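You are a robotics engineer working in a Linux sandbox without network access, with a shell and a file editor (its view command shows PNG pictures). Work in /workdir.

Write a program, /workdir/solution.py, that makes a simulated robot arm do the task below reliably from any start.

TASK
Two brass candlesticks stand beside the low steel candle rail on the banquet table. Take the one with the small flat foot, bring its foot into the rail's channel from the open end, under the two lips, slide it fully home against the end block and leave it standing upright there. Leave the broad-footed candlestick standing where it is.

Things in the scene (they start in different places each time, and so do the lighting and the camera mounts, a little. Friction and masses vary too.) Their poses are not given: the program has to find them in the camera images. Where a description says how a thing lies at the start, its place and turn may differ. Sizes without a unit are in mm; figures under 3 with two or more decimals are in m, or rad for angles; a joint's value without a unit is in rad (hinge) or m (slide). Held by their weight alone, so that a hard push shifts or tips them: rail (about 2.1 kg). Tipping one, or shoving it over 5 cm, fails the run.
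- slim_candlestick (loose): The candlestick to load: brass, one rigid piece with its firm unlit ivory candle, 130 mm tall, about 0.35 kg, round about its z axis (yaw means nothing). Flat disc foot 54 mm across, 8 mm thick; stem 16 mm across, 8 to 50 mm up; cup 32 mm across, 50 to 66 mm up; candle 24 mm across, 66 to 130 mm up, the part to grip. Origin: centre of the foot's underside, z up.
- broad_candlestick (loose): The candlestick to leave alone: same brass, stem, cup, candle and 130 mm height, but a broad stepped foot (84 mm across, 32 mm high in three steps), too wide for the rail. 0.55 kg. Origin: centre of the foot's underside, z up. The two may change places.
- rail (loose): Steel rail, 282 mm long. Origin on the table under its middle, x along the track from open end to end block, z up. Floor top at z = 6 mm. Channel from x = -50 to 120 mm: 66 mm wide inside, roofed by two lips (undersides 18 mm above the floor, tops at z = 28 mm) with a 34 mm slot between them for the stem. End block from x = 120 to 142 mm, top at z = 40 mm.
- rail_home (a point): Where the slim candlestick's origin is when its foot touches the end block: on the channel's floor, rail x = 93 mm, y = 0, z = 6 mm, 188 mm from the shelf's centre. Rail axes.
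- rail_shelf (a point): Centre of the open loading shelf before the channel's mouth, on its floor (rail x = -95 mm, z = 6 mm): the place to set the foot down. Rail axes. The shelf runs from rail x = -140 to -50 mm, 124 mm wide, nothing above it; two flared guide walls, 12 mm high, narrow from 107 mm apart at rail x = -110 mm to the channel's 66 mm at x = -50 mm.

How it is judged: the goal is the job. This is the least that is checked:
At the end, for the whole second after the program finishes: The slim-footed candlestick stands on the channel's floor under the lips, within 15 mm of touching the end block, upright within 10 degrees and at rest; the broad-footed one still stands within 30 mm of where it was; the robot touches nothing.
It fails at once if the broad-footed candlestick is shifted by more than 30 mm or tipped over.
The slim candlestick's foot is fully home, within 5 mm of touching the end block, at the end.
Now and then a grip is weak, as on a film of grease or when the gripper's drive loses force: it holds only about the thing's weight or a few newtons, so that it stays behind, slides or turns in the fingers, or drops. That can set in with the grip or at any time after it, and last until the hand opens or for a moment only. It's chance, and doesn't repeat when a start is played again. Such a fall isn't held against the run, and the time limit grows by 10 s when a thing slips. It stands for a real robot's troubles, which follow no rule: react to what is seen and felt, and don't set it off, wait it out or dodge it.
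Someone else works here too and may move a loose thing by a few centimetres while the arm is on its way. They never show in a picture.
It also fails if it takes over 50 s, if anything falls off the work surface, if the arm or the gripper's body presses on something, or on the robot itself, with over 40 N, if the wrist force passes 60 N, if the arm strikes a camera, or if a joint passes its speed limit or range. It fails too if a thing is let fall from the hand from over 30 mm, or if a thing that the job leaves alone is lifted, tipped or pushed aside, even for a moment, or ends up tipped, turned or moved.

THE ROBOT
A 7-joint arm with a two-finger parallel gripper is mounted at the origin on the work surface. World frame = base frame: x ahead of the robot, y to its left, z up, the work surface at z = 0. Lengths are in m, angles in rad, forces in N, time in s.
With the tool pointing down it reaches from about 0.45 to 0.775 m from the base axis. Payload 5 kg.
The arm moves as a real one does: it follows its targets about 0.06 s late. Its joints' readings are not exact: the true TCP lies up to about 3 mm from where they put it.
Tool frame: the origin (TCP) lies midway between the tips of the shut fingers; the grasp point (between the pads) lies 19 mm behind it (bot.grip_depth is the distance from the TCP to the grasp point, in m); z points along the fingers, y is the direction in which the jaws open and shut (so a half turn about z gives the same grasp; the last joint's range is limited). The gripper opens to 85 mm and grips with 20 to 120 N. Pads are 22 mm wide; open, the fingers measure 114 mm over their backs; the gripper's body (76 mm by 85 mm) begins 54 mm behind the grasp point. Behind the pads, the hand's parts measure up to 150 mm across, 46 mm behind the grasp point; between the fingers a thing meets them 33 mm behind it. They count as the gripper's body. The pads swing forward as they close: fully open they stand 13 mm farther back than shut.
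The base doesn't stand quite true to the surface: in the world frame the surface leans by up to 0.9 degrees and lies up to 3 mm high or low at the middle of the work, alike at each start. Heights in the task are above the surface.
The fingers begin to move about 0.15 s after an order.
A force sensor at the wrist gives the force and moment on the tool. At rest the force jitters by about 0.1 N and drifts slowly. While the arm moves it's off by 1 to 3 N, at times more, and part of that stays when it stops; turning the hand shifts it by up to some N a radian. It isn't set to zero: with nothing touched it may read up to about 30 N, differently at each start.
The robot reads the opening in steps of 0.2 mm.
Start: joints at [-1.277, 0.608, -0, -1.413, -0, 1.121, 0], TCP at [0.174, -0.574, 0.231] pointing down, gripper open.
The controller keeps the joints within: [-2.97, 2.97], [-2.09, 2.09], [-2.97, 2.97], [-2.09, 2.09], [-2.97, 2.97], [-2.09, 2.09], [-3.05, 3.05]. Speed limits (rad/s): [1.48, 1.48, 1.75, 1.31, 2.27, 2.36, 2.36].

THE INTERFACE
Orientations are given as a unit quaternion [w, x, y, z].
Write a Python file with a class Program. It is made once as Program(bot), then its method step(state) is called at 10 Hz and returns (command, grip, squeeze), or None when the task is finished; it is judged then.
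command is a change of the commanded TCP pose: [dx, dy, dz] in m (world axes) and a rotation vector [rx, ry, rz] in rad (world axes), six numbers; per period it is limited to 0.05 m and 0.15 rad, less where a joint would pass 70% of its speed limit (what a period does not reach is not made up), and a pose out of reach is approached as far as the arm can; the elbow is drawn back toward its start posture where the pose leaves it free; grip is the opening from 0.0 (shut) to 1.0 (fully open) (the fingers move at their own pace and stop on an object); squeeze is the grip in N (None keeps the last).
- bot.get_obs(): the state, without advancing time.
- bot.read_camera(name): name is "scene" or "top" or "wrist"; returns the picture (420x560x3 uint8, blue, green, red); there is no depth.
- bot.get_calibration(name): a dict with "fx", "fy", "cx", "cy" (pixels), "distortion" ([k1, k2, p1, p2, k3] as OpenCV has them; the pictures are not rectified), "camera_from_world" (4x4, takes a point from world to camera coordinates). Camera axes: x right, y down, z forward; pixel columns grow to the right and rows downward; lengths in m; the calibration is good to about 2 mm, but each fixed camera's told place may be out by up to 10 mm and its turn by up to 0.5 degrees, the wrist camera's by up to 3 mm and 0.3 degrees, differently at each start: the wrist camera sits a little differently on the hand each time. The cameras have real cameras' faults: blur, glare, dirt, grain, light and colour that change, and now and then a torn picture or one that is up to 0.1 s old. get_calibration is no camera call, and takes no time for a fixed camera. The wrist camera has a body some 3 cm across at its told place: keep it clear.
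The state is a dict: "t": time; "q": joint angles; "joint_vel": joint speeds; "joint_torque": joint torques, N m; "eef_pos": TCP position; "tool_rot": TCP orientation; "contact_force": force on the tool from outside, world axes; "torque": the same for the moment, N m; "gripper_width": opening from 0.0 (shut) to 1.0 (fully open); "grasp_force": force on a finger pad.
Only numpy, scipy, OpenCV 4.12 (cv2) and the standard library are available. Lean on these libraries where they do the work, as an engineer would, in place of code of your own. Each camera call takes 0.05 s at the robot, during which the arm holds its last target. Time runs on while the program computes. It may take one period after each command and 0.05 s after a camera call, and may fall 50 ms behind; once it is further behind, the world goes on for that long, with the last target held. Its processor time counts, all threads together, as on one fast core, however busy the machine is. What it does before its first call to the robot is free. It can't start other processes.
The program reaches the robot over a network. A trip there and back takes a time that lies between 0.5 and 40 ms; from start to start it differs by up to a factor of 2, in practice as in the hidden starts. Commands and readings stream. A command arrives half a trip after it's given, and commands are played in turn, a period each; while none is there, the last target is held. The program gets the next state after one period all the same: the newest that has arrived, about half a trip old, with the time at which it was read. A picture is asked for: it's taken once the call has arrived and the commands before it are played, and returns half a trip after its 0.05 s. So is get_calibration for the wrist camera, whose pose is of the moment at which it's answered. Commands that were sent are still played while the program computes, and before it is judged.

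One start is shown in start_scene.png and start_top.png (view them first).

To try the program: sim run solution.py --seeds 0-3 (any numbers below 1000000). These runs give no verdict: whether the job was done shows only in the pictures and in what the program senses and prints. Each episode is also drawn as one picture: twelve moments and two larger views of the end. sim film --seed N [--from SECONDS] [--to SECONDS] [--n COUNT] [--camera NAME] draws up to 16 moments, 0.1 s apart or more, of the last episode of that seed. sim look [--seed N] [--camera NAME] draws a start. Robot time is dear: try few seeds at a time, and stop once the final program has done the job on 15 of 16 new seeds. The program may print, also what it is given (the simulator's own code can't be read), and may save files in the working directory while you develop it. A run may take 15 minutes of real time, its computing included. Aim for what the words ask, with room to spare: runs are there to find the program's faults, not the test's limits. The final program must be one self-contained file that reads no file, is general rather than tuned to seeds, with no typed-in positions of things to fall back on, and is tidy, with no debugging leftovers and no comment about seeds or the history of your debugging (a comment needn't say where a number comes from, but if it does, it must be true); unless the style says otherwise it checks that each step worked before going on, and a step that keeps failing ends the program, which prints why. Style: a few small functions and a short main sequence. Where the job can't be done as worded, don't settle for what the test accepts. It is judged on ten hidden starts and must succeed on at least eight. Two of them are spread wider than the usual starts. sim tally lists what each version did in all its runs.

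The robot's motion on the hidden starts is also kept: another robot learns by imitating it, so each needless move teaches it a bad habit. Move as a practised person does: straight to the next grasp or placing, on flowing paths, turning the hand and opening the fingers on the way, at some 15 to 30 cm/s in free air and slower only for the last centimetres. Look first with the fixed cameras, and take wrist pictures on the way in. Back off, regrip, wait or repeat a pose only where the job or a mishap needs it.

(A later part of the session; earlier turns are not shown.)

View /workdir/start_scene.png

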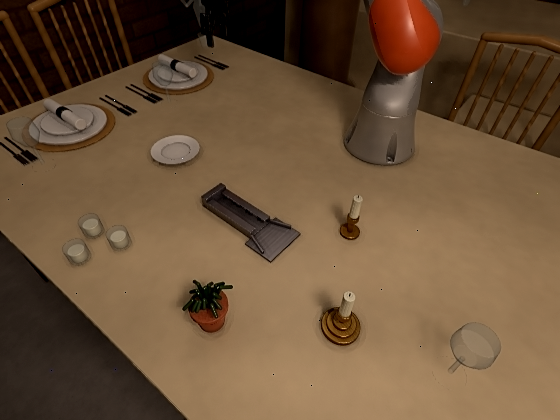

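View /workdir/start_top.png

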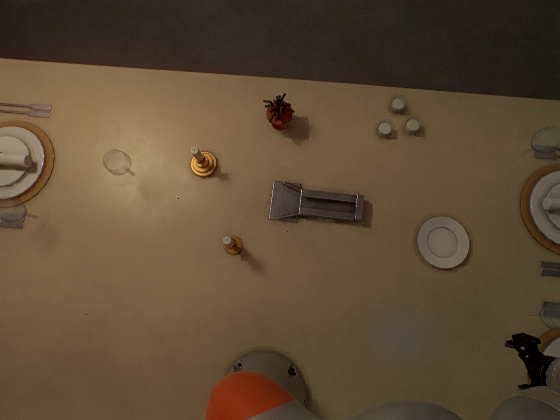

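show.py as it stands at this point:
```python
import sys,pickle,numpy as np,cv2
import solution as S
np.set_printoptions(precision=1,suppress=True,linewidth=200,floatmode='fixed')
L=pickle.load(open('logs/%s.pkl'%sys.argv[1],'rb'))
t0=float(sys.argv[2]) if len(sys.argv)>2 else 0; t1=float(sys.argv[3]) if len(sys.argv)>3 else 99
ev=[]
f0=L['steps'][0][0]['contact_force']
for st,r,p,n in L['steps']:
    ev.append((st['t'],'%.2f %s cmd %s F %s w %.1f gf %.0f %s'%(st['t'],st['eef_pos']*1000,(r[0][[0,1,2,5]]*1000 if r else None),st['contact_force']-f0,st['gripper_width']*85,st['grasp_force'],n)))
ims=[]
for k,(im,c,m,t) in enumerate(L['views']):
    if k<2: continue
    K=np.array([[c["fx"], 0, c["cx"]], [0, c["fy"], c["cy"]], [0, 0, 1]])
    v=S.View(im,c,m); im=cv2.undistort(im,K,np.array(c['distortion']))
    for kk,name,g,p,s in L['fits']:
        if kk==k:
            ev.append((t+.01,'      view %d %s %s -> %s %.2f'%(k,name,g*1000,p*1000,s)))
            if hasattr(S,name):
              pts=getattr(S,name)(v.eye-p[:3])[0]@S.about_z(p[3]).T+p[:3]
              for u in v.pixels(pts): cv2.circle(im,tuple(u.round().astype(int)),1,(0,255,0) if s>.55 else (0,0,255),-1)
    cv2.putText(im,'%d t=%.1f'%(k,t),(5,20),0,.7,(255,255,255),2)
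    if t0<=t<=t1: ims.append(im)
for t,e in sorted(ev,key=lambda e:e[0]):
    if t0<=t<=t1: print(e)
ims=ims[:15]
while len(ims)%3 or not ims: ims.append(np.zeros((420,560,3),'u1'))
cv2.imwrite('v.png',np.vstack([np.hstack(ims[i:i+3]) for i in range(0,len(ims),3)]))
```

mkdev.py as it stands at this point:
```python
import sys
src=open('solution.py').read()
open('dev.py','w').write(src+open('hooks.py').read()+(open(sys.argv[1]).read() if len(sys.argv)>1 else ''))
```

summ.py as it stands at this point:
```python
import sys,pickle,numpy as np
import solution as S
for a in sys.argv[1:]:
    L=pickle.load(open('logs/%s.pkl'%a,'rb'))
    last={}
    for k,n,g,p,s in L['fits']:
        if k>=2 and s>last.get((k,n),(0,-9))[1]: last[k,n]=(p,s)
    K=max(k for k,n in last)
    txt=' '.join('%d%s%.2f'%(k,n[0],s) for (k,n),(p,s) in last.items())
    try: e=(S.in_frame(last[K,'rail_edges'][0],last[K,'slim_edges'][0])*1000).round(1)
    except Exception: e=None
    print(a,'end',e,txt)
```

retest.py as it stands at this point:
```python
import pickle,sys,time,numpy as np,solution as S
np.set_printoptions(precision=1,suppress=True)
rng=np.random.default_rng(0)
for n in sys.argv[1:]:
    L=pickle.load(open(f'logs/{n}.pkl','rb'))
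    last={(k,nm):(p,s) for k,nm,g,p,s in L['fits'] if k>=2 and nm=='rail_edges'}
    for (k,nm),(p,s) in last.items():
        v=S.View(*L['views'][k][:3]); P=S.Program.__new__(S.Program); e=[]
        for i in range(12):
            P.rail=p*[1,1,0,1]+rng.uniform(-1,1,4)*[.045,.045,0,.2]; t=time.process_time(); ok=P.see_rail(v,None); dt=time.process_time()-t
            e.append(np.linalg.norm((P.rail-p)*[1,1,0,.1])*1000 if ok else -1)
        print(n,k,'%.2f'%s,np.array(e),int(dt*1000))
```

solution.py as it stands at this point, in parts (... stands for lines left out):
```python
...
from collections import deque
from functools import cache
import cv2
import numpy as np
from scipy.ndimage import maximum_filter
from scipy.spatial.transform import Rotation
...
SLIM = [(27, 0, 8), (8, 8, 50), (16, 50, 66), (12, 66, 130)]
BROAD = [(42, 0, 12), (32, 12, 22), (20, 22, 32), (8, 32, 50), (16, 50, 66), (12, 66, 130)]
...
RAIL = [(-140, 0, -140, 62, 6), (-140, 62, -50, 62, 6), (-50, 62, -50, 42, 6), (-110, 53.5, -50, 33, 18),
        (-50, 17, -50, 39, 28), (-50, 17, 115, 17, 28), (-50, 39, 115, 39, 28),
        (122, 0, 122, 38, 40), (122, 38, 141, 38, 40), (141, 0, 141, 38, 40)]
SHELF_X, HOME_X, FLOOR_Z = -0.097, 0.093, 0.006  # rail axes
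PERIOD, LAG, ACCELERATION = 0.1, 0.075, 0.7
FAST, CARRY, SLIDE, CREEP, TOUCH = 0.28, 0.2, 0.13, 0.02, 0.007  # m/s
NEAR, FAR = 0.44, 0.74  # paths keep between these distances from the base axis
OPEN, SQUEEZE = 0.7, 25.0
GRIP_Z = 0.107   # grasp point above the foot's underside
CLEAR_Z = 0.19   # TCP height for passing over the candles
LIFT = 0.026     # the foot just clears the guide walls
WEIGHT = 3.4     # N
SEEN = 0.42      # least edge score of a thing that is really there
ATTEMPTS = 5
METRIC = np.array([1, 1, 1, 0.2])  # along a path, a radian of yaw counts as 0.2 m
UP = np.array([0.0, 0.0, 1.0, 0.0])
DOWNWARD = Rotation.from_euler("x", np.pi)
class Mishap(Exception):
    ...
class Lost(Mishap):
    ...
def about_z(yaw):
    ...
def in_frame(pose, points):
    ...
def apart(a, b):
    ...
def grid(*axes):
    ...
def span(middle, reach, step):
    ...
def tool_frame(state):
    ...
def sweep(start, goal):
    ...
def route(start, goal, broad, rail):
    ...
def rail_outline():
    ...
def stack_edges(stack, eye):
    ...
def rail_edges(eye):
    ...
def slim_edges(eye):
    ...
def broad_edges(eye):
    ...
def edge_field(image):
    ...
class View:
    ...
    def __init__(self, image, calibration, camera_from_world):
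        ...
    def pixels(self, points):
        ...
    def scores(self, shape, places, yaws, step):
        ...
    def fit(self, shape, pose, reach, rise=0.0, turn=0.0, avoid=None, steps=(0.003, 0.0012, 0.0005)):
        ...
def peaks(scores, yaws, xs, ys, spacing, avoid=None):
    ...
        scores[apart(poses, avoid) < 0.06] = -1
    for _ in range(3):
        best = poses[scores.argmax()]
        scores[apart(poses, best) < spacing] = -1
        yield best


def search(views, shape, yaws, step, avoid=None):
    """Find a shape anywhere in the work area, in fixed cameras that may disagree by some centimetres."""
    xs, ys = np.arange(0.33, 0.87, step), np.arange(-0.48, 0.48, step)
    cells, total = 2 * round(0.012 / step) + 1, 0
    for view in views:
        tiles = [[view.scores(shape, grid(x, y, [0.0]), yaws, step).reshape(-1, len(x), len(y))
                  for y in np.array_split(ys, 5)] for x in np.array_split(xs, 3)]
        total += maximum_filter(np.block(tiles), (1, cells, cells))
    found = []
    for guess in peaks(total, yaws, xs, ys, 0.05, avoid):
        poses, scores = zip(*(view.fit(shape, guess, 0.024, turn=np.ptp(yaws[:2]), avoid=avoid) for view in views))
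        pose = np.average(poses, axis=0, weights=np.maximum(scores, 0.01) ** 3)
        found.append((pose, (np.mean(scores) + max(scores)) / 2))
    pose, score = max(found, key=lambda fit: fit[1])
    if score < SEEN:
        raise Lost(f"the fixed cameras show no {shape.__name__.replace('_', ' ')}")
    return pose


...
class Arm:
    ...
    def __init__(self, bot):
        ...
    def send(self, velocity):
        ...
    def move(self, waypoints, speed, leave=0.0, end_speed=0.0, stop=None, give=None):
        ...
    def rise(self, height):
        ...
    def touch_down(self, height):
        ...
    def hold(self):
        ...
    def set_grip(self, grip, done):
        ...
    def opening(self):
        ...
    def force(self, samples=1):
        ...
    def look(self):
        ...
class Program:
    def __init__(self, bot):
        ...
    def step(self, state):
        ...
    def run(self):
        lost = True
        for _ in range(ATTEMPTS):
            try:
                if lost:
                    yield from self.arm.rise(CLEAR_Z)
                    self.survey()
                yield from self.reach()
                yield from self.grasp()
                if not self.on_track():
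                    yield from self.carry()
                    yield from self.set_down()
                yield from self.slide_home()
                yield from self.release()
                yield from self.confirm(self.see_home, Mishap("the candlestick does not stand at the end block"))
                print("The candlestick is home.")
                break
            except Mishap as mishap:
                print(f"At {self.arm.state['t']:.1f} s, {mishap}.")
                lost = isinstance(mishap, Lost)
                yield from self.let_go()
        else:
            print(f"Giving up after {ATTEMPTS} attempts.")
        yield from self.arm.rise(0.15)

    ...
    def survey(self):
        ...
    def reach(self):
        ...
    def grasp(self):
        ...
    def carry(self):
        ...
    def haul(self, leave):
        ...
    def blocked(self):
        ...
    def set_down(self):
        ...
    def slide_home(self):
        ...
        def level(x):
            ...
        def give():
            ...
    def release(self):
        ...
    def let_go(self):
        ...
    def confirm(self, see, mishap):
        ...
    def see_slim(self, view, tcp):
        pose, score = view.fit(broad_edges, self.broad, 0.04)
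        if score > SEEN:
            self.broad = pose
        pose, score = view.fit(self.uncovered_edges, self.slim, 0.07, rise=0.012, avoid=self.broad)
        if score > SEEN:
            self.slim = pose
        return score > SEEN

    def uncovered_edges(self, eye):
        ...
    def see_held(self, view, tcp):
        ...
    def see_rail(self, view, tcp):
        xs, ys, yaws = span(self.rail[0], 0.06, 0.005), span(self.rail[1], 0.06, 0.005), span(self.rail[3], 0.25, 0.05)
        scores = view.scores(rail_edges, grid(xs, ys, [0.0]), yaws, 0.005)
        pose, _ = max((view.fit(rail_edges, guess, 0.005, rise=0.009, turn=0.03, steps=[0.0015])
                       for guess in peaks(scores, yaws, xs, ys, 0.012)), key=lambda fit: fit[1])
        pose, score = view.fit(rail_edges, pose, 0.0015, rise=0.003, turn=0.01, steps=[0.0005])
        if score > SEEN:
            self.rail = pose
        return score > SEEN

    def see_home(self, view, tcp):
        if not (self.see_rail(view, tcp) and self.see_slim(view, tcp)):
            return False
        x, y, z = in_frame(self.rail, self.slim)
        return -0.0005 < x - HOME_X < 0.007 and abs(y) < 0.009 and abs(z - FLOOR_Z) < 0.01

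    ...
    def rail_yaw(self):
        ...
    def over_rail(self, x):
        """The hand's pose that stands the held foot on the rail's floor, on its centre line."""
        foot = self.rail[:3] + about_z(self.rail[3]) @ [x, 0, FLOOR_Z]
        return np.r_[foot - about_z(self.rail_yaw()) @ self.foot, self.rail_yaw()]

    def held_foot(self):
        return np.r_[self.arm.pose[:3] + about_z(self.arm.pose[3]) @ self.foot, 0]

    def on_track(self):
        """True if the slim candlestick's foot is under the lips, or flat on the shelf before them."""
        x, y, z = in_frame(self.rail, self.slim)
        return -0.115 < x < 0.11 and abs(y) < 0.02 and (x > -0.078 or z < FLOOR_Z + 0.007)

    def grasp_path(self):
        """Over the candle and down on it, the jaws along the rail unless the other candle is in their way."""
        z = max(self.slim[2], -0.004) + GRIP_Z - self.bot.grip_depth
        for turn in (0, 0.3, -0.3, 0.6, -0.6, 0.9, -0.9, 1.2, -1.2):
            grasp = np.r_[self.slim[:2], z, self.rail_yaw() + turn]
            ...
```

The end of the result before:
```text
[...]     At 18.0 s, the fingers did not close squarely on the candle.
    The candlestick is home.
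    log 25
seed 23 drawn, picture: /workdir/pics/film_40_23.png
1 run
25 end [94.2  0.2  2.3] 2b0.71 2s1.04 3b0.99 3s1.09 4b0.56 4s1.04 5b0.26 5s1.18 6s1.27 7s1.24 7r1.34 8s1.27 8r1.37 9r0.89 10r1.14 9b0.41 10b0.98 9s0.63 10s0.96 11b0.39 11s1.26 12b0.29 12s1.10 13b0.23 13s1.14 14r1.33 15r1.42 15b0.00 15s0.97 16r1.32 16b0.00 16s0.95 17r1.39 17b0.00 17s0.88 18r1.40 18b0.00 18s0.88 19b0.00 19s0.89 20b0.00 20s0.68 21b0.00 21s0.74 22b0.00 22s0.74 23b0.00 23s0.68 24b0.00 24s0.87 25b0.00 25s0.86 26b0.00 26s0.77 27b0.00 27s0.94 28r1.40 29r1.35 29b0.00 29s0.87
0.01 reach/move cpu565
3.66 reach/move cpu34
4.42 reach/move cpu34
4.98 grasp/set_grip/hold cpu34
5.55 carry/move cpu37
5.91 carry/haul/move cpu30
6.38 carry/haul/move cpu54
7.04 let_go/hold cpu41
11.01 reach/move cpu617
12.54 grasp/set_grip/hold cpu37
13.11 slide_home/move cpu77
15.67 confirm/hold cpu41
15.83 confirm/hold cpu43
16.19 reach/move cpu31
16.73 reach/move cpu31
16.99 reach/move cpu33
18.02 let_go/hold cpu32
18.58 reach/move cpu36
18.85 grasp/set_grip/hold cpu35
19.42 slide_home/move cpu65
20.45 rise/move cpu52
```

```bash
cd /workdir; python3 show.py 25 15.6 18.9 | grep -v -e broad -e rail_edges | cut -c1-150
```

View /workdir/v.png

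```text
15.67 [ 550.4 -156.6   87.5] cmd [ 0.0  0.0  0.0 -0.0] F [-1.0  1.0  0.1] w 59.5 gf 0 confirm/hold cpu41
      view 18 slim_edges [ 550.9 -141.7   -2.9    0.0] -> [ 552.9 -142.7    0.1    0.0] 0.88
15.83 [ 550.3 -156.6   87.5] cmd [ 0.0  0.0  0.0 -0.0] F [-0.9  1.0  0.1] w 59.5 gf 0 confirm/hold cpu43
15.99 [ 550.3 -156.6   87.5] cmd [ 0.0  0.0  0.0 -0.0] F [-1.0  1.1 -0.1] w 59.5 gf 0 let_go/hold cpu0
16.09 [ 550.3 -156.6   87.5] cmd [0.0 0.0 0.0 0.0] F [-0.8  1.0 -0.1] w 59.5 gf 0 let_go/release/set_grip/hold cpu0
      view 19 slim_edges [ 552.9 -142.7    0.1    0.0] -> [ 552.9 -142.7    0.1    0.0] 0.89
16.19 [ 550.3 -156.6   87.5] cmd [1.3 6.9 0.2 2.5] F [-0.7  1.0 -0.0] w 59.5 gf 0 reach/move cpu31
16.36 [ 550.8 -154.2   87.6] cmd [1.3 6.9 0.7 2.5] F [-0.5 -0.2 -0.3] w 59.5 gf 0 reach/move cpu0
      view 20 slim_edges [ 552.9 -142.7    0.1    0.0] -> [ 545.2 -142.7   -8.3    0.0] 0.68
16.46 [ 552.0 -147.2   87.9] cmd [-3.7  2.8 -2.0  1.0] F [-0.5  1.2 -0.7] w 59.5 gf 0 reach/move cpu28
16.62 [ 551.6 -141.7   87.7] cmd [-4.0 -2.7 -2.1 -1.0] F [-0.0  0.3 -0.1] w 59.5 gf 0 reach/move cpu0
      view 21 slim_edges [ 545.2 -142.7   -8.3    0.0] -> [ 552.8 -145.0   -0.1    0.0] 0.74
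16.73 [ 547.7 -140.9   85.6] cmd [ 2.2 -2.3  1.1 -0.4] F [-0.4  1.5 -0.7] w 59.5 gf 0 reach/move cpu31
16.89 [ 545.9 -143.6   84.7] cmd [5.4 0.0 2.8 0.4] F [-1.0  1.1 -0.6] w 59.5 gf 0 reach/move cpu0
      view 22 slim_edges [ 552.8 -145.0   -0.1    0.0] -> [ 545.8 -142.5   -7.1    0.0] 0.74
16.99 [ 549.3 -145.1   86.4] cmd [-0.7  1.2 -0.5  0.2] F [-1.1  0.8 -0.4] w 59.5 gf 0 reach/move cpu33
17.16 [ 552.6 -144.6   88.0] cmd [-6.2  1.3 -3.3 -0.2] F [-1.3  0.4 -0.0] w 59.5 gf 0 reach/move cpu0
17.26 [ 549.9 -143.4   86.5] cmd [ 0.0  0.0  0.0 -0.0] F [ 0.1  0.8 -0.8] w 59.5 gf 0 let_go/hold cpu0
17.36 [ 545.8 -142.6   84.4] cmd [0.0 0.0 0.0 0.0] F [-1.2  0.9 -0.6] w 59.5 gf 0 let_go/release/set_grip/hold cpu0
      view 23 slim_edges [ 545.8 -142.5   -7.1    0.0] -> [ 545.3 -142.5   -9.3    0.0] 0.68
17.46 [ 545.9 -142.5   84.4] cmd [ 0.0  0.0  0.0 -0.0] F [-0.5  0.5 -0.1] w 59.5 gf 0 grasp/set_grip/hold cpu29
17.62 [ 545.9 -142.6   84.4] cmd [0.0 0.0 0.0 0.0] F [-0.6  0.8 -0.2] w 59.5 gf 0 grasp/set_grip/hold cpu0
17.72 [ 545.9 -142.6   84.4] cmd [0.0 0.0 0.0 0.0] F [-0.6  0.5 -0.5] w 56.0 gf 0 grasp/set_grip/hold cpu0
17.82 [ 545.9 -142.6   84.4] cmd [0.0 0.0 0.0 0.0] F [-0.6  0.6 -0.1] w 41.3 gf 0 grasp/set_grip/hold cpu0
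17.92 [ 545.9 -142.6   84.4] cmd [0.0 0.0 0.0 0.0] F [-0.0  3.2  2.2] w 26.4 gf 2 grasp/set_grip/hold cpu0
      view 24 slim_edges [ 545.3 -142.5   -9.3    0.0] -> [ 554.6 -146.0    2.3    0.0] 0.87
18.02 [ 545.9 -142.6   84.4] cmd [0.0 0.0 0.0 0.0] F [-0.7  0.1  0.7] w 22.8 gf 27 let_go/hold cpu32
18.18 [ 545.9 -142.6   84.4] cmd [0.0 0.0 0.0 0.0] F [-0.7 -0.1  1.0] w 22.8 gf 27 let_go/release/set_grip/hold cpu0
18.28 [ 545.9 -142.6   84.4] cmd [0.0 0.0 0.0 0.0] F [-0.8 -0.0  0.9] w 22.8 gf 27 let_go/release/set_grip/hold cpu0
18.38 [ 545.9 -142.6   84.4] cmd [0.0 0.0 0.0 0.0] F [-0.5  0.5 -0.0] w 26.4 gf 0 let_go/release/set_grip/hold cpu0
18.48 [ 545.9 -142.6   84.4] cmd [ 0.0  0.0  0.0 -0.0] F [-0.6  0.4  0.1] w 41.0 gf 0 let_go/release/set_grip/hold cpu0
      view 25 slim_edges [ 554.6 -146.0    2.2    0.0] -> [ 552.9 -145.5   -1.2    0.0] 0.86
18.58 [ 545.9 -142.6   84.4] cmd [ 6.4 -2.7  1.0 -0.0] F [-0.6  0.6  0.1] w 55.7 gf 0 reach/move cpu36
18.75 [ 548.2 -143.6   84.7] cmd [ 0.6 -0.3  1.8  0.0] F [-1.6  1.3  0.3] w 59.5 gf 0 reach/move cpu0
      view 26 slim_edges [ 552.9 -145.5   -1.2    0.0] -> [ 553.9 -146.0    2.2    0.0] 0.77
18.85 [ 552.5 -145.4   86.0] cmd [ 0.0  0.0  0.0 -0.0] F [-0.1  0.3 -0.3] w 59.5 gf 0 grasp/set_grip/hold cpu35
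```

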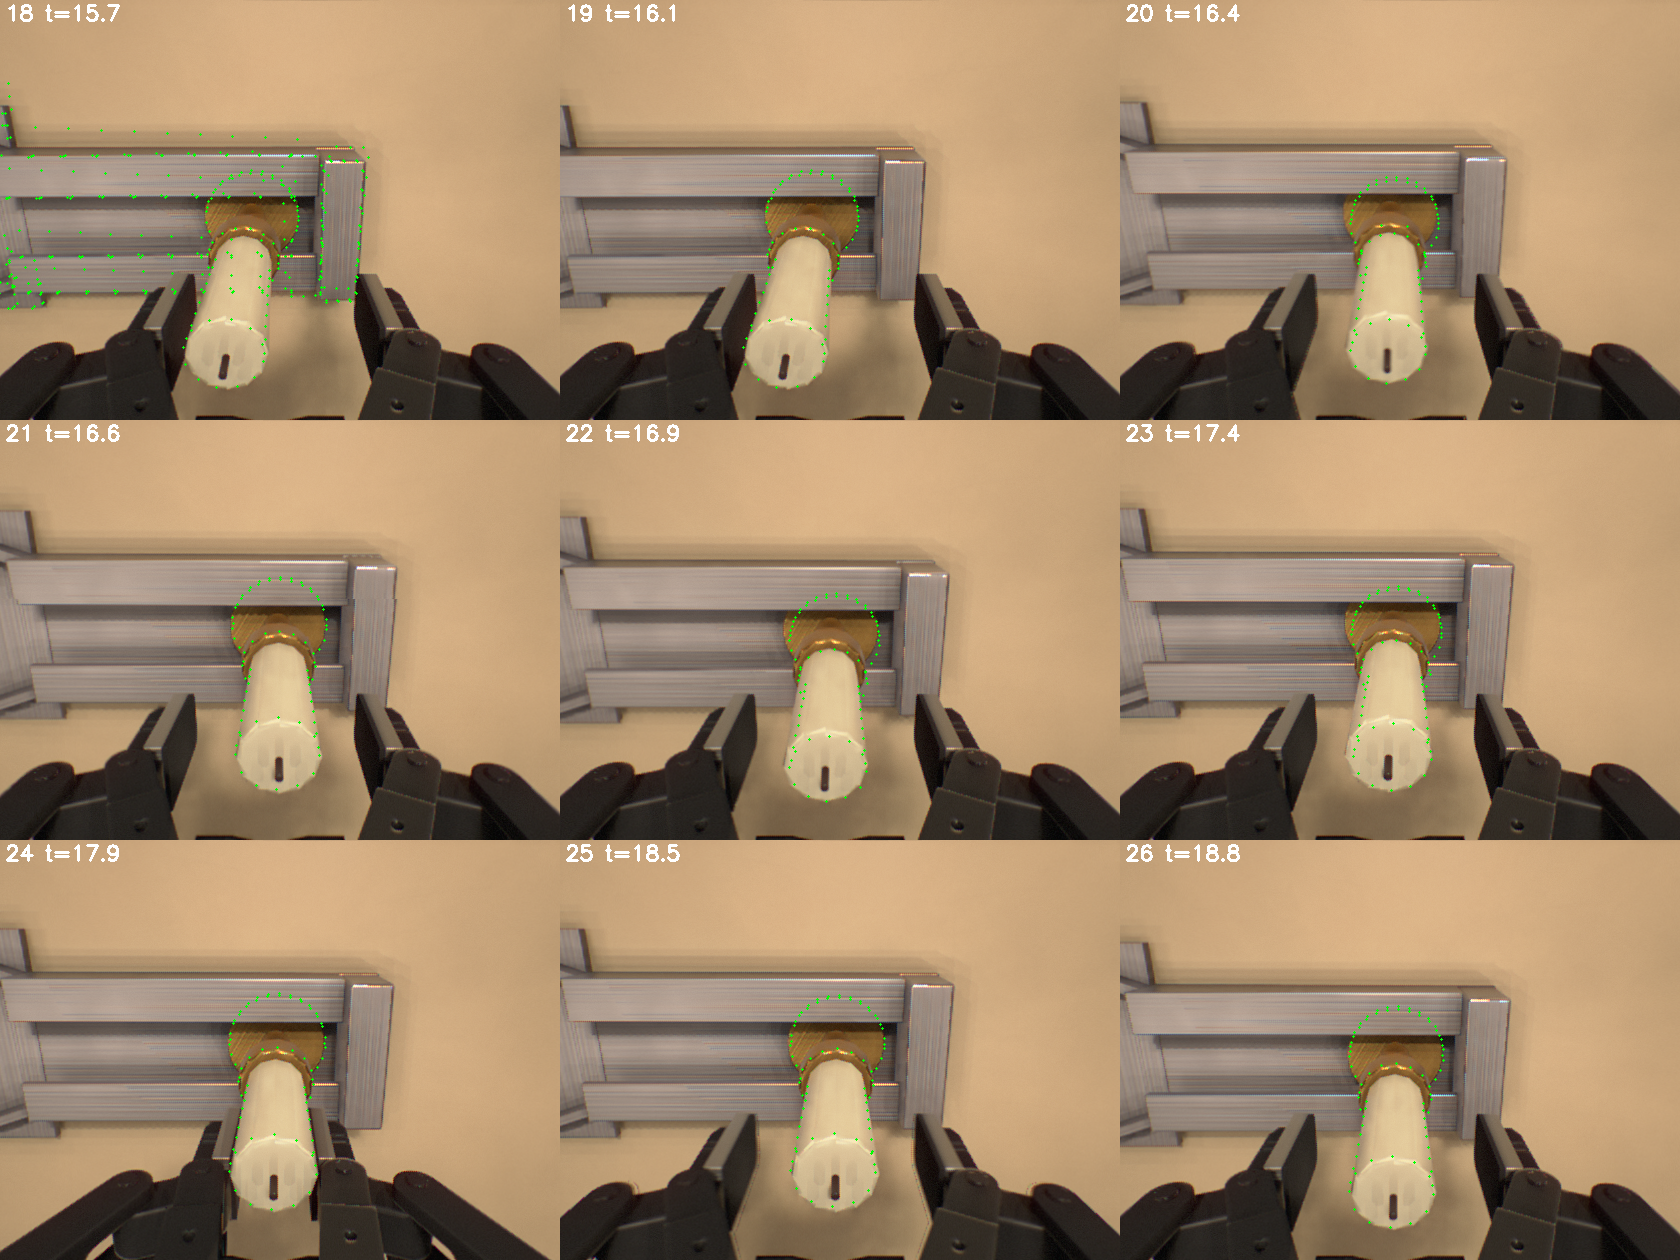

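```bash
cd /workdir; python3 - <<'E'
s=open('solution.py').read()
def rep(a,b):
    global s
    assert s.count(a)==1,(s.count(a),a)
    s=s.replace(a,b)
rep('''        pose, score = view.fit(self.uncovered_edges, self.slim, 0.07, rise=0.012, avoid=self.broad)
''','''        if self.in_channel():  # the hidden rim would leave the height uncertain, but it is the floor's
            self.slim[2] = self.rail[2] + FLOOR_Z
            pose, score = view.fit(self.uncovered_edges, self.slim, 0.07, avoid=self.broad)
        else:
            pose, score = view.fit(slim_edges, self.slim, 0.07, rise=0.012, avoid=self.broad)
''')
rep('''        x, y, z = in_frame(self.rail, self.slim)
        return -0.0005 < x - HOME_X < 0.007 and abs(y) < 0.009 and abs(z - FLOOR_Z) < 0.01
''','''        x, y, _ = in_frame(self.rail, self.slim)
        return -0.0005 < x - HOME_X < 0.007 and abs(y) < 0.009
''')
rep('''    def on_track(self):
        """True if the slim candlestick's foot is under the lips, or flat on the shelf before them."""
        x, y, z = in_frame(self.rail, self.slim)
        return -0.115 < x < 0.11 and abs(y) < 0.02 and (x > -0.078 or z < FLOOR_Z + 0.007)
''','''    def in_channel(self):
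        x, y, _ = in_frame(self.rail, self.slim)
        return -0.078 < x < 0.11 and abs(y) < 0.02

    def on_shelf(self):
        x, y, z = in_frame(self.rail, self.slim)
        return -0.115 < x < -0.05 and abs(y) < 0.02 and z < FLOOR_Z + 0.007
''')
rep("if not self.on_track():","if not (self.on_shelf() or self.in_channel()):")
open('solution.py','w').write(s)
E
python3 mkdev.py inj2.py; sim run dev.py --seeds 23,6 | grep -v -e survey -e drawn; python3 summ.py 26 27; python3 - <<'E'
import pickle,numpy as np,solution as S
out=[]
for n in list(range(0,24)):
    L=pickle.load(open(f'logs/{n}.pkl','rb')); k=len(L['views'])-1
    best={}
    for kk,nm,g,p,s in L['fits']:
        if kk==k and s>best.get(nm,(0,-9))[1]: best[nm]=(p,s)
    P=S.Program.__new__(S.Program);P.rail=best['rail_edges'][0]+[.002,-.002,0,0];P.slim=best['slim_edges'][0]+[.001,-.001,0,0];P.broad=np.array([.5,.3,0,0])
    ok=P.see_home(S.View(*L['views'][k][:3]),None); out.append((n,bool(ok),*map(float,(S.in_frame(P.rail,P.slim)[:2]*1000).round(1))))
print(out)
E
```

```text
seed 23: ran (20.12 s, 0.85 s of it while the program computed)
  peaks (forces smoothed over 0.04 s; joint_speed as a share of its limit): {'wrist_N': 11.51, 'joint_speed': 0.49}; upsets: ['slim_candlestick was moved 27 mm at 3.2 s']
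  printed:
    At 6.9 s, injected.
    At 16.0 s, the candlestick does not stand at the end block.
    The candlestick is home.
    log 26
seed 6: ran (20.6 s, 0.82 s of it while the program computed)
  peaks (forces smoothed over 0.04 s; joint_speed as a share of its limit): {'wrist_N': 10.91, 'joint_speed': 0.4}
  printed:
    At 7.1 s, injected.
    At 16.4 s, the candlestick does not stand at the end block.
    The candlestick is home.
    log 27
2 run
26 end [94.5 -0.9  5. ] 2b0.69 2s1.08 3b1.00 3s1.08 4b0.63 4s1.03 5b0.25 5s1.18 6s1.28 7s1.23 7r1.31 8s1.26 8r1.47 9r0.97 10r1.11 9b0.40 10b0.98 9s0.51 10s0.98 11b0.42 11s1.25 12b0.31 12s1.08 13b0.26 13s1.19 14r1.27 15r1.32 15b0.00 15s0.74 16r1.41 16b0.00 16s0.78 17r1.46 17b0.00 17s0.69 18r1.47 18b0.00 18s0.69 19b0.00 19s0.69 20b0.00 20s0.57 21b0.00 21s0.95 22r1.41 23r1.30 23b0.00 23s0.85
27 end [94.7 -0.2  4. ] 2b0.34 2s0.44 3b0.04 3s0.71 4b0.06 4s0.66 5b0.05 5s0.73 6s0.70 7s0.59 7r0.78 8s0.70 8r0.74 9r0.72 10r0.94 9b0.35 10b0.80 9s0.30 10s0.63 11b0.81 11s0.68 12b0.03 12s0.64 13b0.04 13s0.71 14r0.76 15r0.79 15b0.00 15s0.55 16r0.76 16b0.00 16s0.59 17r0.79 17b0.00 17s0.57 18r0.83 18b0.00 18s0.59 19b0.00 19s0.60 20b0.00 20s0.42 21b0.00 21s0.51 22r0.69 23r0.72 23b0.00 23s0.64
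[(0, True, 93.3, -0.4), (1, True, 95.2, 5.0), (2, True, 95.0, 2.9), (3, True, 94.7, 2.7), (4, True, 94.8, 1.5), (5, True, 95.1, -1.4), (6, True, 93.1, 2.2), (7, True, 95.4, 1.5), (8, True, 94.7, 1.7), (9, True, 93.5, 5.2), (10, False, 101.1, 3.1), (11, True, 92.9, 2.4), (12, True, 94.9, 0.6), (13, True, 93.4, 0.8), (14, True, 94.9, 1.9), (15, True, 95.0, 2.9), (16, True, 94.3, 1.9), (17, True, 94.2, 2.5), (18, True, 94.7, -0.5), (19, True, 95.1, 0.2), (20, True, 94.2, 2.3), (21, False, 92.1, 0.7), (22, True, 94.7, 0.0), (23, True, 94.8, 1.2)]
```

```bash
cd /workdir; cat > t4.py <<'E'
import pickle,numpy as np,solution as S,cv2
np.set_printoptions(precision=1,suppress=True,linewidth=200)
rng=np.random.default_rng(1)
for n in list(range(0,28)):
    L=pickle.load(open(f'logs/{n}.pkl','rb')); k=len(L['views'])-1
    best={}
    for kk,nm,g,p,s in L['fits']:
        if kk==k and s>best.get(nm,(0,-9))[1]: best[nm]=(p,s)
    v=S.View(*L['views'][k][:3]);o=[]
    for i in range(6):
        P=S.Program.__new__(S.Program);P.rail=best['rail_edges'][0]+rng.uniform(-1,1,4)*[.003,.003,0,.01];P.slim=best['slim_edges'][0]+rng.uniform(-1,1,4)*[.003,.003,0,0];P.broad=np.array([.5,.3,0,0])
        ok=P.see_home(v,None); o.append([*(S.in_frame(P.rail,P.slim)*1000),(P.rail-best['rail_edges'][0])[1]*1000])
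    o=np.array(o);print(n,o[:,0],o[:,1],o[:,3])
    if n==10: cv2.imwrite('v.png',cv2.resize(L['views'][k][0],None,fx=2,fy=2))
E
OMP_NUM_THREADS=1 OPENBLAS_NUM_THREADS=1 python3 t4.py
```

View /workdir/v.png

```text
0 [93.  93.2 93.5 93.  93.5 93.6] [-0.1 -0.4 -0.4 -0.4 -0.2 -0.4] [-0.8 -0.8 -0.6 -0.7 -0.3 -0.4]
1 [95.1 95.5 95.  95.6 95.5 95. ] [5.4 5.2 4.  2.4 5.3 5.7] [-0.6 -0.3 -0.8 -0.5 -0.5 -0.6]
2 [ 94.5 110.3  94.9  94.7  94.8  94.9] [0.7 1.5 2.3 0.6 1.  2.4] [-0.7 14.1 -0.4 -0.5 -0.6 -0.5]
3 [94.6 94.4 94.1 94.2 94.4 94.9] [2.6 2.4 2.6 2.8 2.6 2.8] [-0.8 -0.9 -1.2 -1.1 -1.  -0.7]
4 [95.1 94.7 95.1 94.7 94.7 94.9] [1.1 1.8 1.5 1.  1.3 1.2] [-0.4 -0.7 -0.5 -0.9 -0.7 -0.8]
5 [ 95.  112.4  95.2  94.9  94.7  95.2] [-0.8 -0.8 -0.8 -1.3 -0.9 -0.5] [-0.3 16.9 -0.5 -0.6 -0.8 -0.4]
6 [93.5 93.6 93.5 93.4 93.3 93.3] [1.3 1.7 2.1 2.  1.5 1.7] [ 0.2  0.  -0.   0.  -0.2 -0. ]
7 [94.7 94.4 94.5 94.5 94.6 95.6] [1.4 2.5 1.3 1.3 1.7 1.4] [-0.2 -0.4 -0.2 -0.2 -0.2  0.8]
8 [ 94.4 104.8  95.1  94.7  94.6  94.7] [1.8 1.8 2.3 2.2 2.4 2.1] [-0.1  9.9  0.3  0.1 -0.1  0.1]
9 [93.4 93.6 94.8 94.8 94.8 94.6] [4.5 5.1 3.4 4.4 5.5 3.7] [-1.2 -1.2 -0.2  0.1 -0.2 -0.2]
10 [ 95.4  95.6  94.9  95.  100.6  95.1] [2.4 2.7 2.7 2.9 2.8 2.7] [ 0.   0.2 -0.2 -0.1  4.9 -0.3]
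11 [93.7 94.1 93.7 94.1 93.9 95.8] [1.8 2.1 3.5 1.8 3.5 2.8] [0.1 0.5 0.4 0.4 0.4 2.2]
12 [94.6 94.6 94.6 94.9 94.8 94.7] [0.7 0.8 1.1 1.1 0.5 0.9] [0.4 0.4 0.6 0.7 0.7 0.2]
13 [93.9 94.3 93.9 93.9 93.6 93.6] [0.8 0.5 1.5 0.8 0.3 1.3] [0.5 0.7 0.5 0.3 0.1 0.2]
14 [ 94.6 113.4  94.9  95.2  95.1  95.3] [1.4 0.4 2.  2.1 1.9 2. ] [-2.1 16.1 -1.8 -1.9 -1.8 -1.8]
15 [94.1 94.3 94.  94.1 95.  93.8] [1.7 1.5 1.4 1.1 3.4 1.7] [-0.9 -0.8 -0.8 -0.9 -0.  -1.1]
16 [94.3 94.5 94.4 94.5 94.7 94.3] [1.4 1.8 1.4 1.8 1.  1.6] [-0.2 -0.3 -0.2 -0.3 -0.2 -0.2]
17 [94.3 99.5 99.3 94.  94.1 94. ] [3.8 3.2 1.9 3.5 3.8 3.6] [0.4 5.3 5.3 0.1 0.3 0.1]
18 [94.9 94.6 94.9 94.8 94.9 94.8] [ 0.2 -0.2  0.3  0.2  0.   0.1] [ 0.1 -0.   0.1  0.1  0.2  0.4]
19 [95.3 95.  94.9 95.  95.3 95.2] [ 0.3  0.2  1.8  0.5  0.5 -0.1] [ 0.3 -0.  -0.   0.1  0.2  0.2]
20 [94.4 88.7 88.9 94.7 97.6 94.5] [3.1 2.8 2.3 2.5 1.8 2.7] [-0.9 -6.1 -5.9 -0.4  2.3 -0.7]
21 [92.8 91.5 92.3 91.8 92.8 91.8] [ 1.2 -1.1  1.  -0.8  1.  -0.9] [1.4 0.8 1.  0.9 1.4 0.7]
22 [94.3 94.8 94.1 94.6 93.9 94.5] [5.8 0.3 5.3 0.  5.8 2.2] [-0.4 -0.5 -0.7 -0.7 -0.7 -0.4]
23 [113.6 113.3 113.3  94.4 113.1  94.8] [ 0.   0.6 -0.4  0.4  0.2  0.7] [18.5 18.4 18.1 -0.4 18.3  0. ]
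24 [113.5  94.8  94.8  95.1  94.9  94.9] [1.1 2.  2.  0.6 1.9 2.1] [18.1  0.1  0.   0.4  0.2  0.3]
25 [94.6 95.1 94.8 94.7 94.7 94.9] [1.9 2.7 2.4 3.  2.9 2.4] [0.6 0.9 0.7 0.6 0.6 1. ]
26 [ 95.1  94.5  94.7 113.3  94.7  94.6] [-0.3  0.7  0.1 -1.2  0.2  0.8] [ 0.7  0.2  0.3 18.3  0.5  0.4]
27 [93.3 93.8 95.2 94.7 94.  94.7] [-0.3 -0.1  0.6  0.6 -0.1  0.8] [-0.8 -0.6  0.4 -0.  -0.5  0. ]
```

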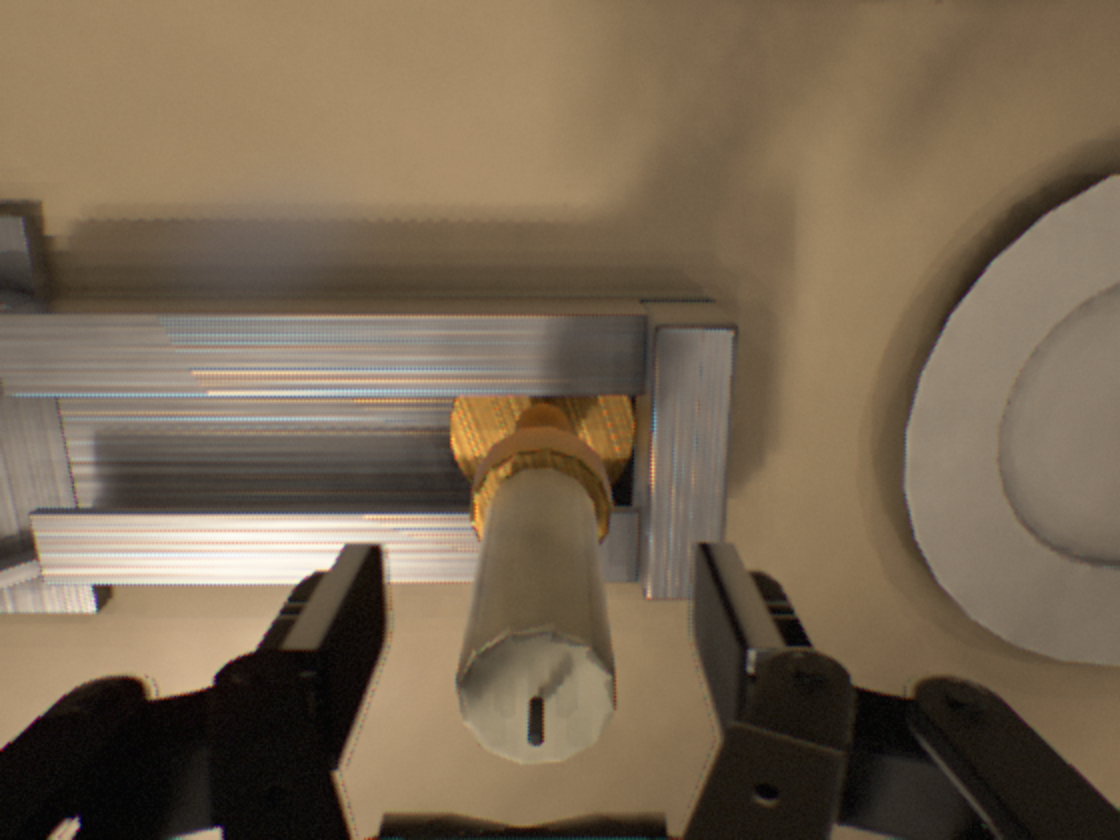

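```bash
cd /workdir; export OMP_NUM_THREADS=1 OPENBLAS_NUM_THREADS=1; python3 - <<'E'
s=open('solution.py').read()
def rep(a,b):
    global s
    assert s.count(a)==1,(s.count(a),a)
    s=s.replace(a,b)
a=s.index("        xs, ys, yaws = span(self.rail[0]");b=s.index("        if score > SEEN:\n            self.rail = pose")
s=s[:a]+"        pose, score = fit_rail(view, self.rail)\n"+s[b:]
rep('''def search(views''','''def fit_rail(view, near):
    """The rail's pose in a close view, and its score. Its long edges outweigh the ends, which get their own search."""
    xs, ys, yaws = span(near[0], 0.06, 0.006), span(near[1], 0.06, 0.006), span(near[3], 0.24, 0.06)
    scores = view.scores(rail_edges, grid(xs, ys, [0.0]), yaws, 0.006)
    pose, _ = max((view.fit(rail_edges, guess, 0.005, rise=0.009, turn=0.03, steps=[0.0015])
                   for guess in peaks(scores, yaws, xs, ys, 0.012)), key=lambda fit: fit[1])
    for reach in (0.04, 0.01):
        places = pose[:3] + np.outer(span(0, reach, 0.001), about_z(pose[3])[:, 0])
        pose[:3] = places[view.scores(rail_edges, places, pose[3:], 0.001).argmax()]
        pose, score = view.fit(rail_edges, pose, 0.0015, rise=0.002, turn=0.01, steps=[0.0005])
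    return pose, score


def search(views''')
rep('''            self.slim[2] = self.rail[2] + FLOOR_Z
            pose, score = view.fit(self.uncovered_edges, self.slim, 0.07, avoid=self.broad)
''','''            self.slim[2] = self.rail[2] + FLOOR_Z
            pose, _ = view.fit(self.uncovered_edges, self.slim, 0.07, avoid=self.broad, steps=[0.002])
            pose, score = view.fit(self.uncovered_edges, pose, 0.004, rise=0.003, steps=[0.0007])
''')
open('solution.py','w').write(s)
t=open('retest.py').read()
t=t.replace("last={(k,nm):(p,s) for k,nm,g,p,s in L['fits'] if k>=2 and nm=='rail_edges'}","last={(k,nm):(p,s) for k,nm,g,p,s in sorted(L['fits'],key=lambda f:f[4]) if L['views'][k][1]['fx']>400 and nm=='rail_edges'}")
open('retest.py','w').write(t)
E
python3 t4.py; python3 retest.py $(seq 0 23) > rt.txt; wc -l rt.txt; python3 - <<'E'
import re
for l in open('rt.txt'):
    v=[float(x) for x in re.search(r'\[(.*)\]',l).group(1).split()]
    if max(v)>4 or min(v)<0: print(l,end='')
E
```

```text
0 [92.9 93.2 93.4 93.2 93.4 93.5] [-0.6 -1.1 -1.2 -1.6 -1.1 -1.4] [-0.8 -0.3 -0.6 -0.6 -0.3 -0.4]
1 [95.3 95.6 95.7 95.7 95.6 95.6] [2.1 2.3 2.8 3.1 3.1 3.7] [-0.6 -0.3 -0.4 -0.5 -0.5 -0.6]
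2 [94.6 94.6 95.  94.9 94.7 95. ] [-0.2  0.8 -0.2  1.  -0.2  0.6] [-0.7 -0.9 -0.4 -0.5 -0.6 -0.5]
3 [94.6 94.4 94.5 94.4 94.6 94.6] [2.1 1.7 2.4 1.7 1.9 1.8] [-0.8 -0.9 -1.2 -1.1 -1.  -0.7]
4 [94.9 94.9 94.8 94.7 94.7 94.9] [ 1.3  0.2  0.  -0.   0.   0.3] [-0.5 -0.7 -0.4 -0.8 -0.7 -0.8]
5 [94.9 94.8 95.  94.9 94.4 94.9] [-1.5 -1.4 -1.4 -1.6 -2.1 -1.7] [-0.3 -0.6 -0.5 -0.6 -0.8 -0.4]
6 [93.4 93.3 93.4 93.5 93.1 93.4] [-0.1  0.8  0.1 -0.7 -0.3 -0.4] [ 0.2  0.  -0.   0.  -0.2 -0. ]
7 [94.6 96.1 95.5 95.8 94.6 95.6] [1.8 0.4 1.3 0.1 0.7 1.4] [-0.2  1.1  0.8  0.8 -0.2  0.8]
8 [94.8 94.8 94.7 94.7 94.7 94.8] [1.5 0.9 1.6 0.6 1.5 0.6] [-0.1 -0.1 -0.3 -0.  -0.2  0.1]
9 [93.3 94.8 94.9 94.6 94.4 94.8] [4.1 4.2 4.1 4.3 4.4 4.5] [-1.2 -0.2 -0.2  0.1 -0.2 -0.2]
10 [95.2 95.4 94.9 95.2 95.3 95. ] [1.1 1.6 1.5 1.6 1.4 1.4] [ 0.   0.2 -0.2 -0.1 -0.1 -0.3]
11 [93.9 93.8 93.8 93.8 93.8 93.8] [1.7 1.6 1.9 1.8 1.6 2.1] [0.6 0.5 0.4 0.4 0.4 0.2]
12 [94.6 94.7 94.6 94.9 95.  94.2] [ 0.8 -0.1 -0.4 -0.2  0.8 -0.1] [0.4 0.4 0.6 0.7 0.7 0.2]
13 [93.9 93.7 94.1 93.7 93.5 93.6] [ 0.1  0.3  0.2  0.9 -0.5 -0.2] [0.5 0.2 0.5 0.3 0.1 0.2]
14 [94.9 95.2 95.2 95.1 95.  95.2] [0.8 1.5 1.  1.  1.6 1.4] [-2.1 -1.9 -1.8 -1.8 -1.8 -1.8]
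15 [94.4 94.5 94.1 93.9 94.  94. ] [2.9 2.6 1.7 1.7 2.6 2.1] [-0.9 -0.8 -0.9 -1.  -1.  -1.1]
16 [94.6 94.7 94.9 94.4 94.4 94.8] [ 0.7  0.2  0.2 -0.3 -0.   0.1] [-0.2 -0.3 -0.2 -0.3 -0.2 -0.2]
17 [94.3 94.3 94.3 94.3 94.1 94.1] [3.1 2.  2.4 1.6 2.  1.4] [0.4 0.2 0.2 0.2 0.3 0.1]
18 [94.4 94.6 94.7 95.  95.  95.1] [-0.5 -0.8 -0.2 -0.6 -0.6 -0.8] [ 0.1 -0.   0.1  0.1  0.2  0.4]
19 [95.  94.7 94.9 95.2 95.1 94.9] [0.8 0.6 0.8 0.5 0.9 0.8] [ 0.2  0.2 -0.   0.1  0.2  0.2]
20 [94.3 94.2 93.9 94.  93.9 94.3] [1.1 1.8 0.9 0.6 0.9 0.9] [-0.9 -0.9 -0.9 -0.9 -1.  -0.6]
21 [92.6 92.6 92.3 91.7 92.6 92.6] [-0.1  0.3  0.3  1.4 -0.7  0.4] [1.4 1.1 1.  0.9 1.3 1.2]
22 [94.9 94.8 94.3 94.3 94.3 94.8] [1.2 0.7 0.9 1.3 1.2 0.8] [-0.4 -0.5 -0.7 -0.7 -0.7 -0.4]
23 [95.  95.  95.  94.4 94.7 94.9] [ 0.1  0.4 -0.   0.5 -0.1 -0.3] [-0.  -0.1  0.1 -0.4 -0.2  0. ]
24 [94.6 94.5 94.7 94.9 94.7 95. ] [0.5 0.6 0.6 0.5 0.7 0.5] [0.1 0.1 0.  0.4 0.2 0.3]
25 [94.7 94.9 94.8 94.6 94.6 94.8] [1.8 0.2 2.  2.3 1.8 1.3] [0.5 0.9 0.7 0.6 0.6 1. ]
26 [94.9 94.6 94.6 94.7 94.6 94.9] [-1.  -0.4 -0.7 -0.1 -0.2 -1. ] [0.7 0.2 0.3 0.4 0.5 0.4]
27 [95.1 93.5 93.7 94.8 94.5 94.3] [ 0.4  0.6  0.4  0.7 -0.4 -0.5] [ 0.2 -0.6 -0.6 -0.   0.   0. ]
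97 rt.txt
0 6 0.55 [ 6.6  2.1 12.4  6.2  6.   3.3  6.8  7.2 11.3  6.9  5.9  4.2] 17
1 7 0.83 [0.6 0.5 0.6 0.1 4.2 0.4 0.5 0.6 0.5 0.8 0.4 0.4] 18
3 7 0.81 [0.6 0.3 0.5 0.6 0.4 0.5 4.7 0.5 0.2 0.2 0.6 0.5] 19
4 8 0.62 [10.2  5.4 12.2  5.6 14.6  9.9  5.7  5.6 10.4  5.4 10.  17. ] 17
9 7 0.68 [0.2 4.3 4.4 4.3 0.6 0.4 4.1 4.2 0.3 3.3 0.3 0.2] 17
18 7 1.02 [4.3 0.7 1.1 1.7 3.7 1.2 4.  3.8 0.7 4.  1.1 1.4] 19
21 7 1.39 [1.8 2.1 1.6 1.6 1.  1.5 2.  1.4 6.9 1.7 1.8 1.6] 18
22 18 1.26 [ 0.3  0.9  0.9  0.7  0.6  0.5  0.6  0.7  0.2  0.6 22.   0.7] 17
```

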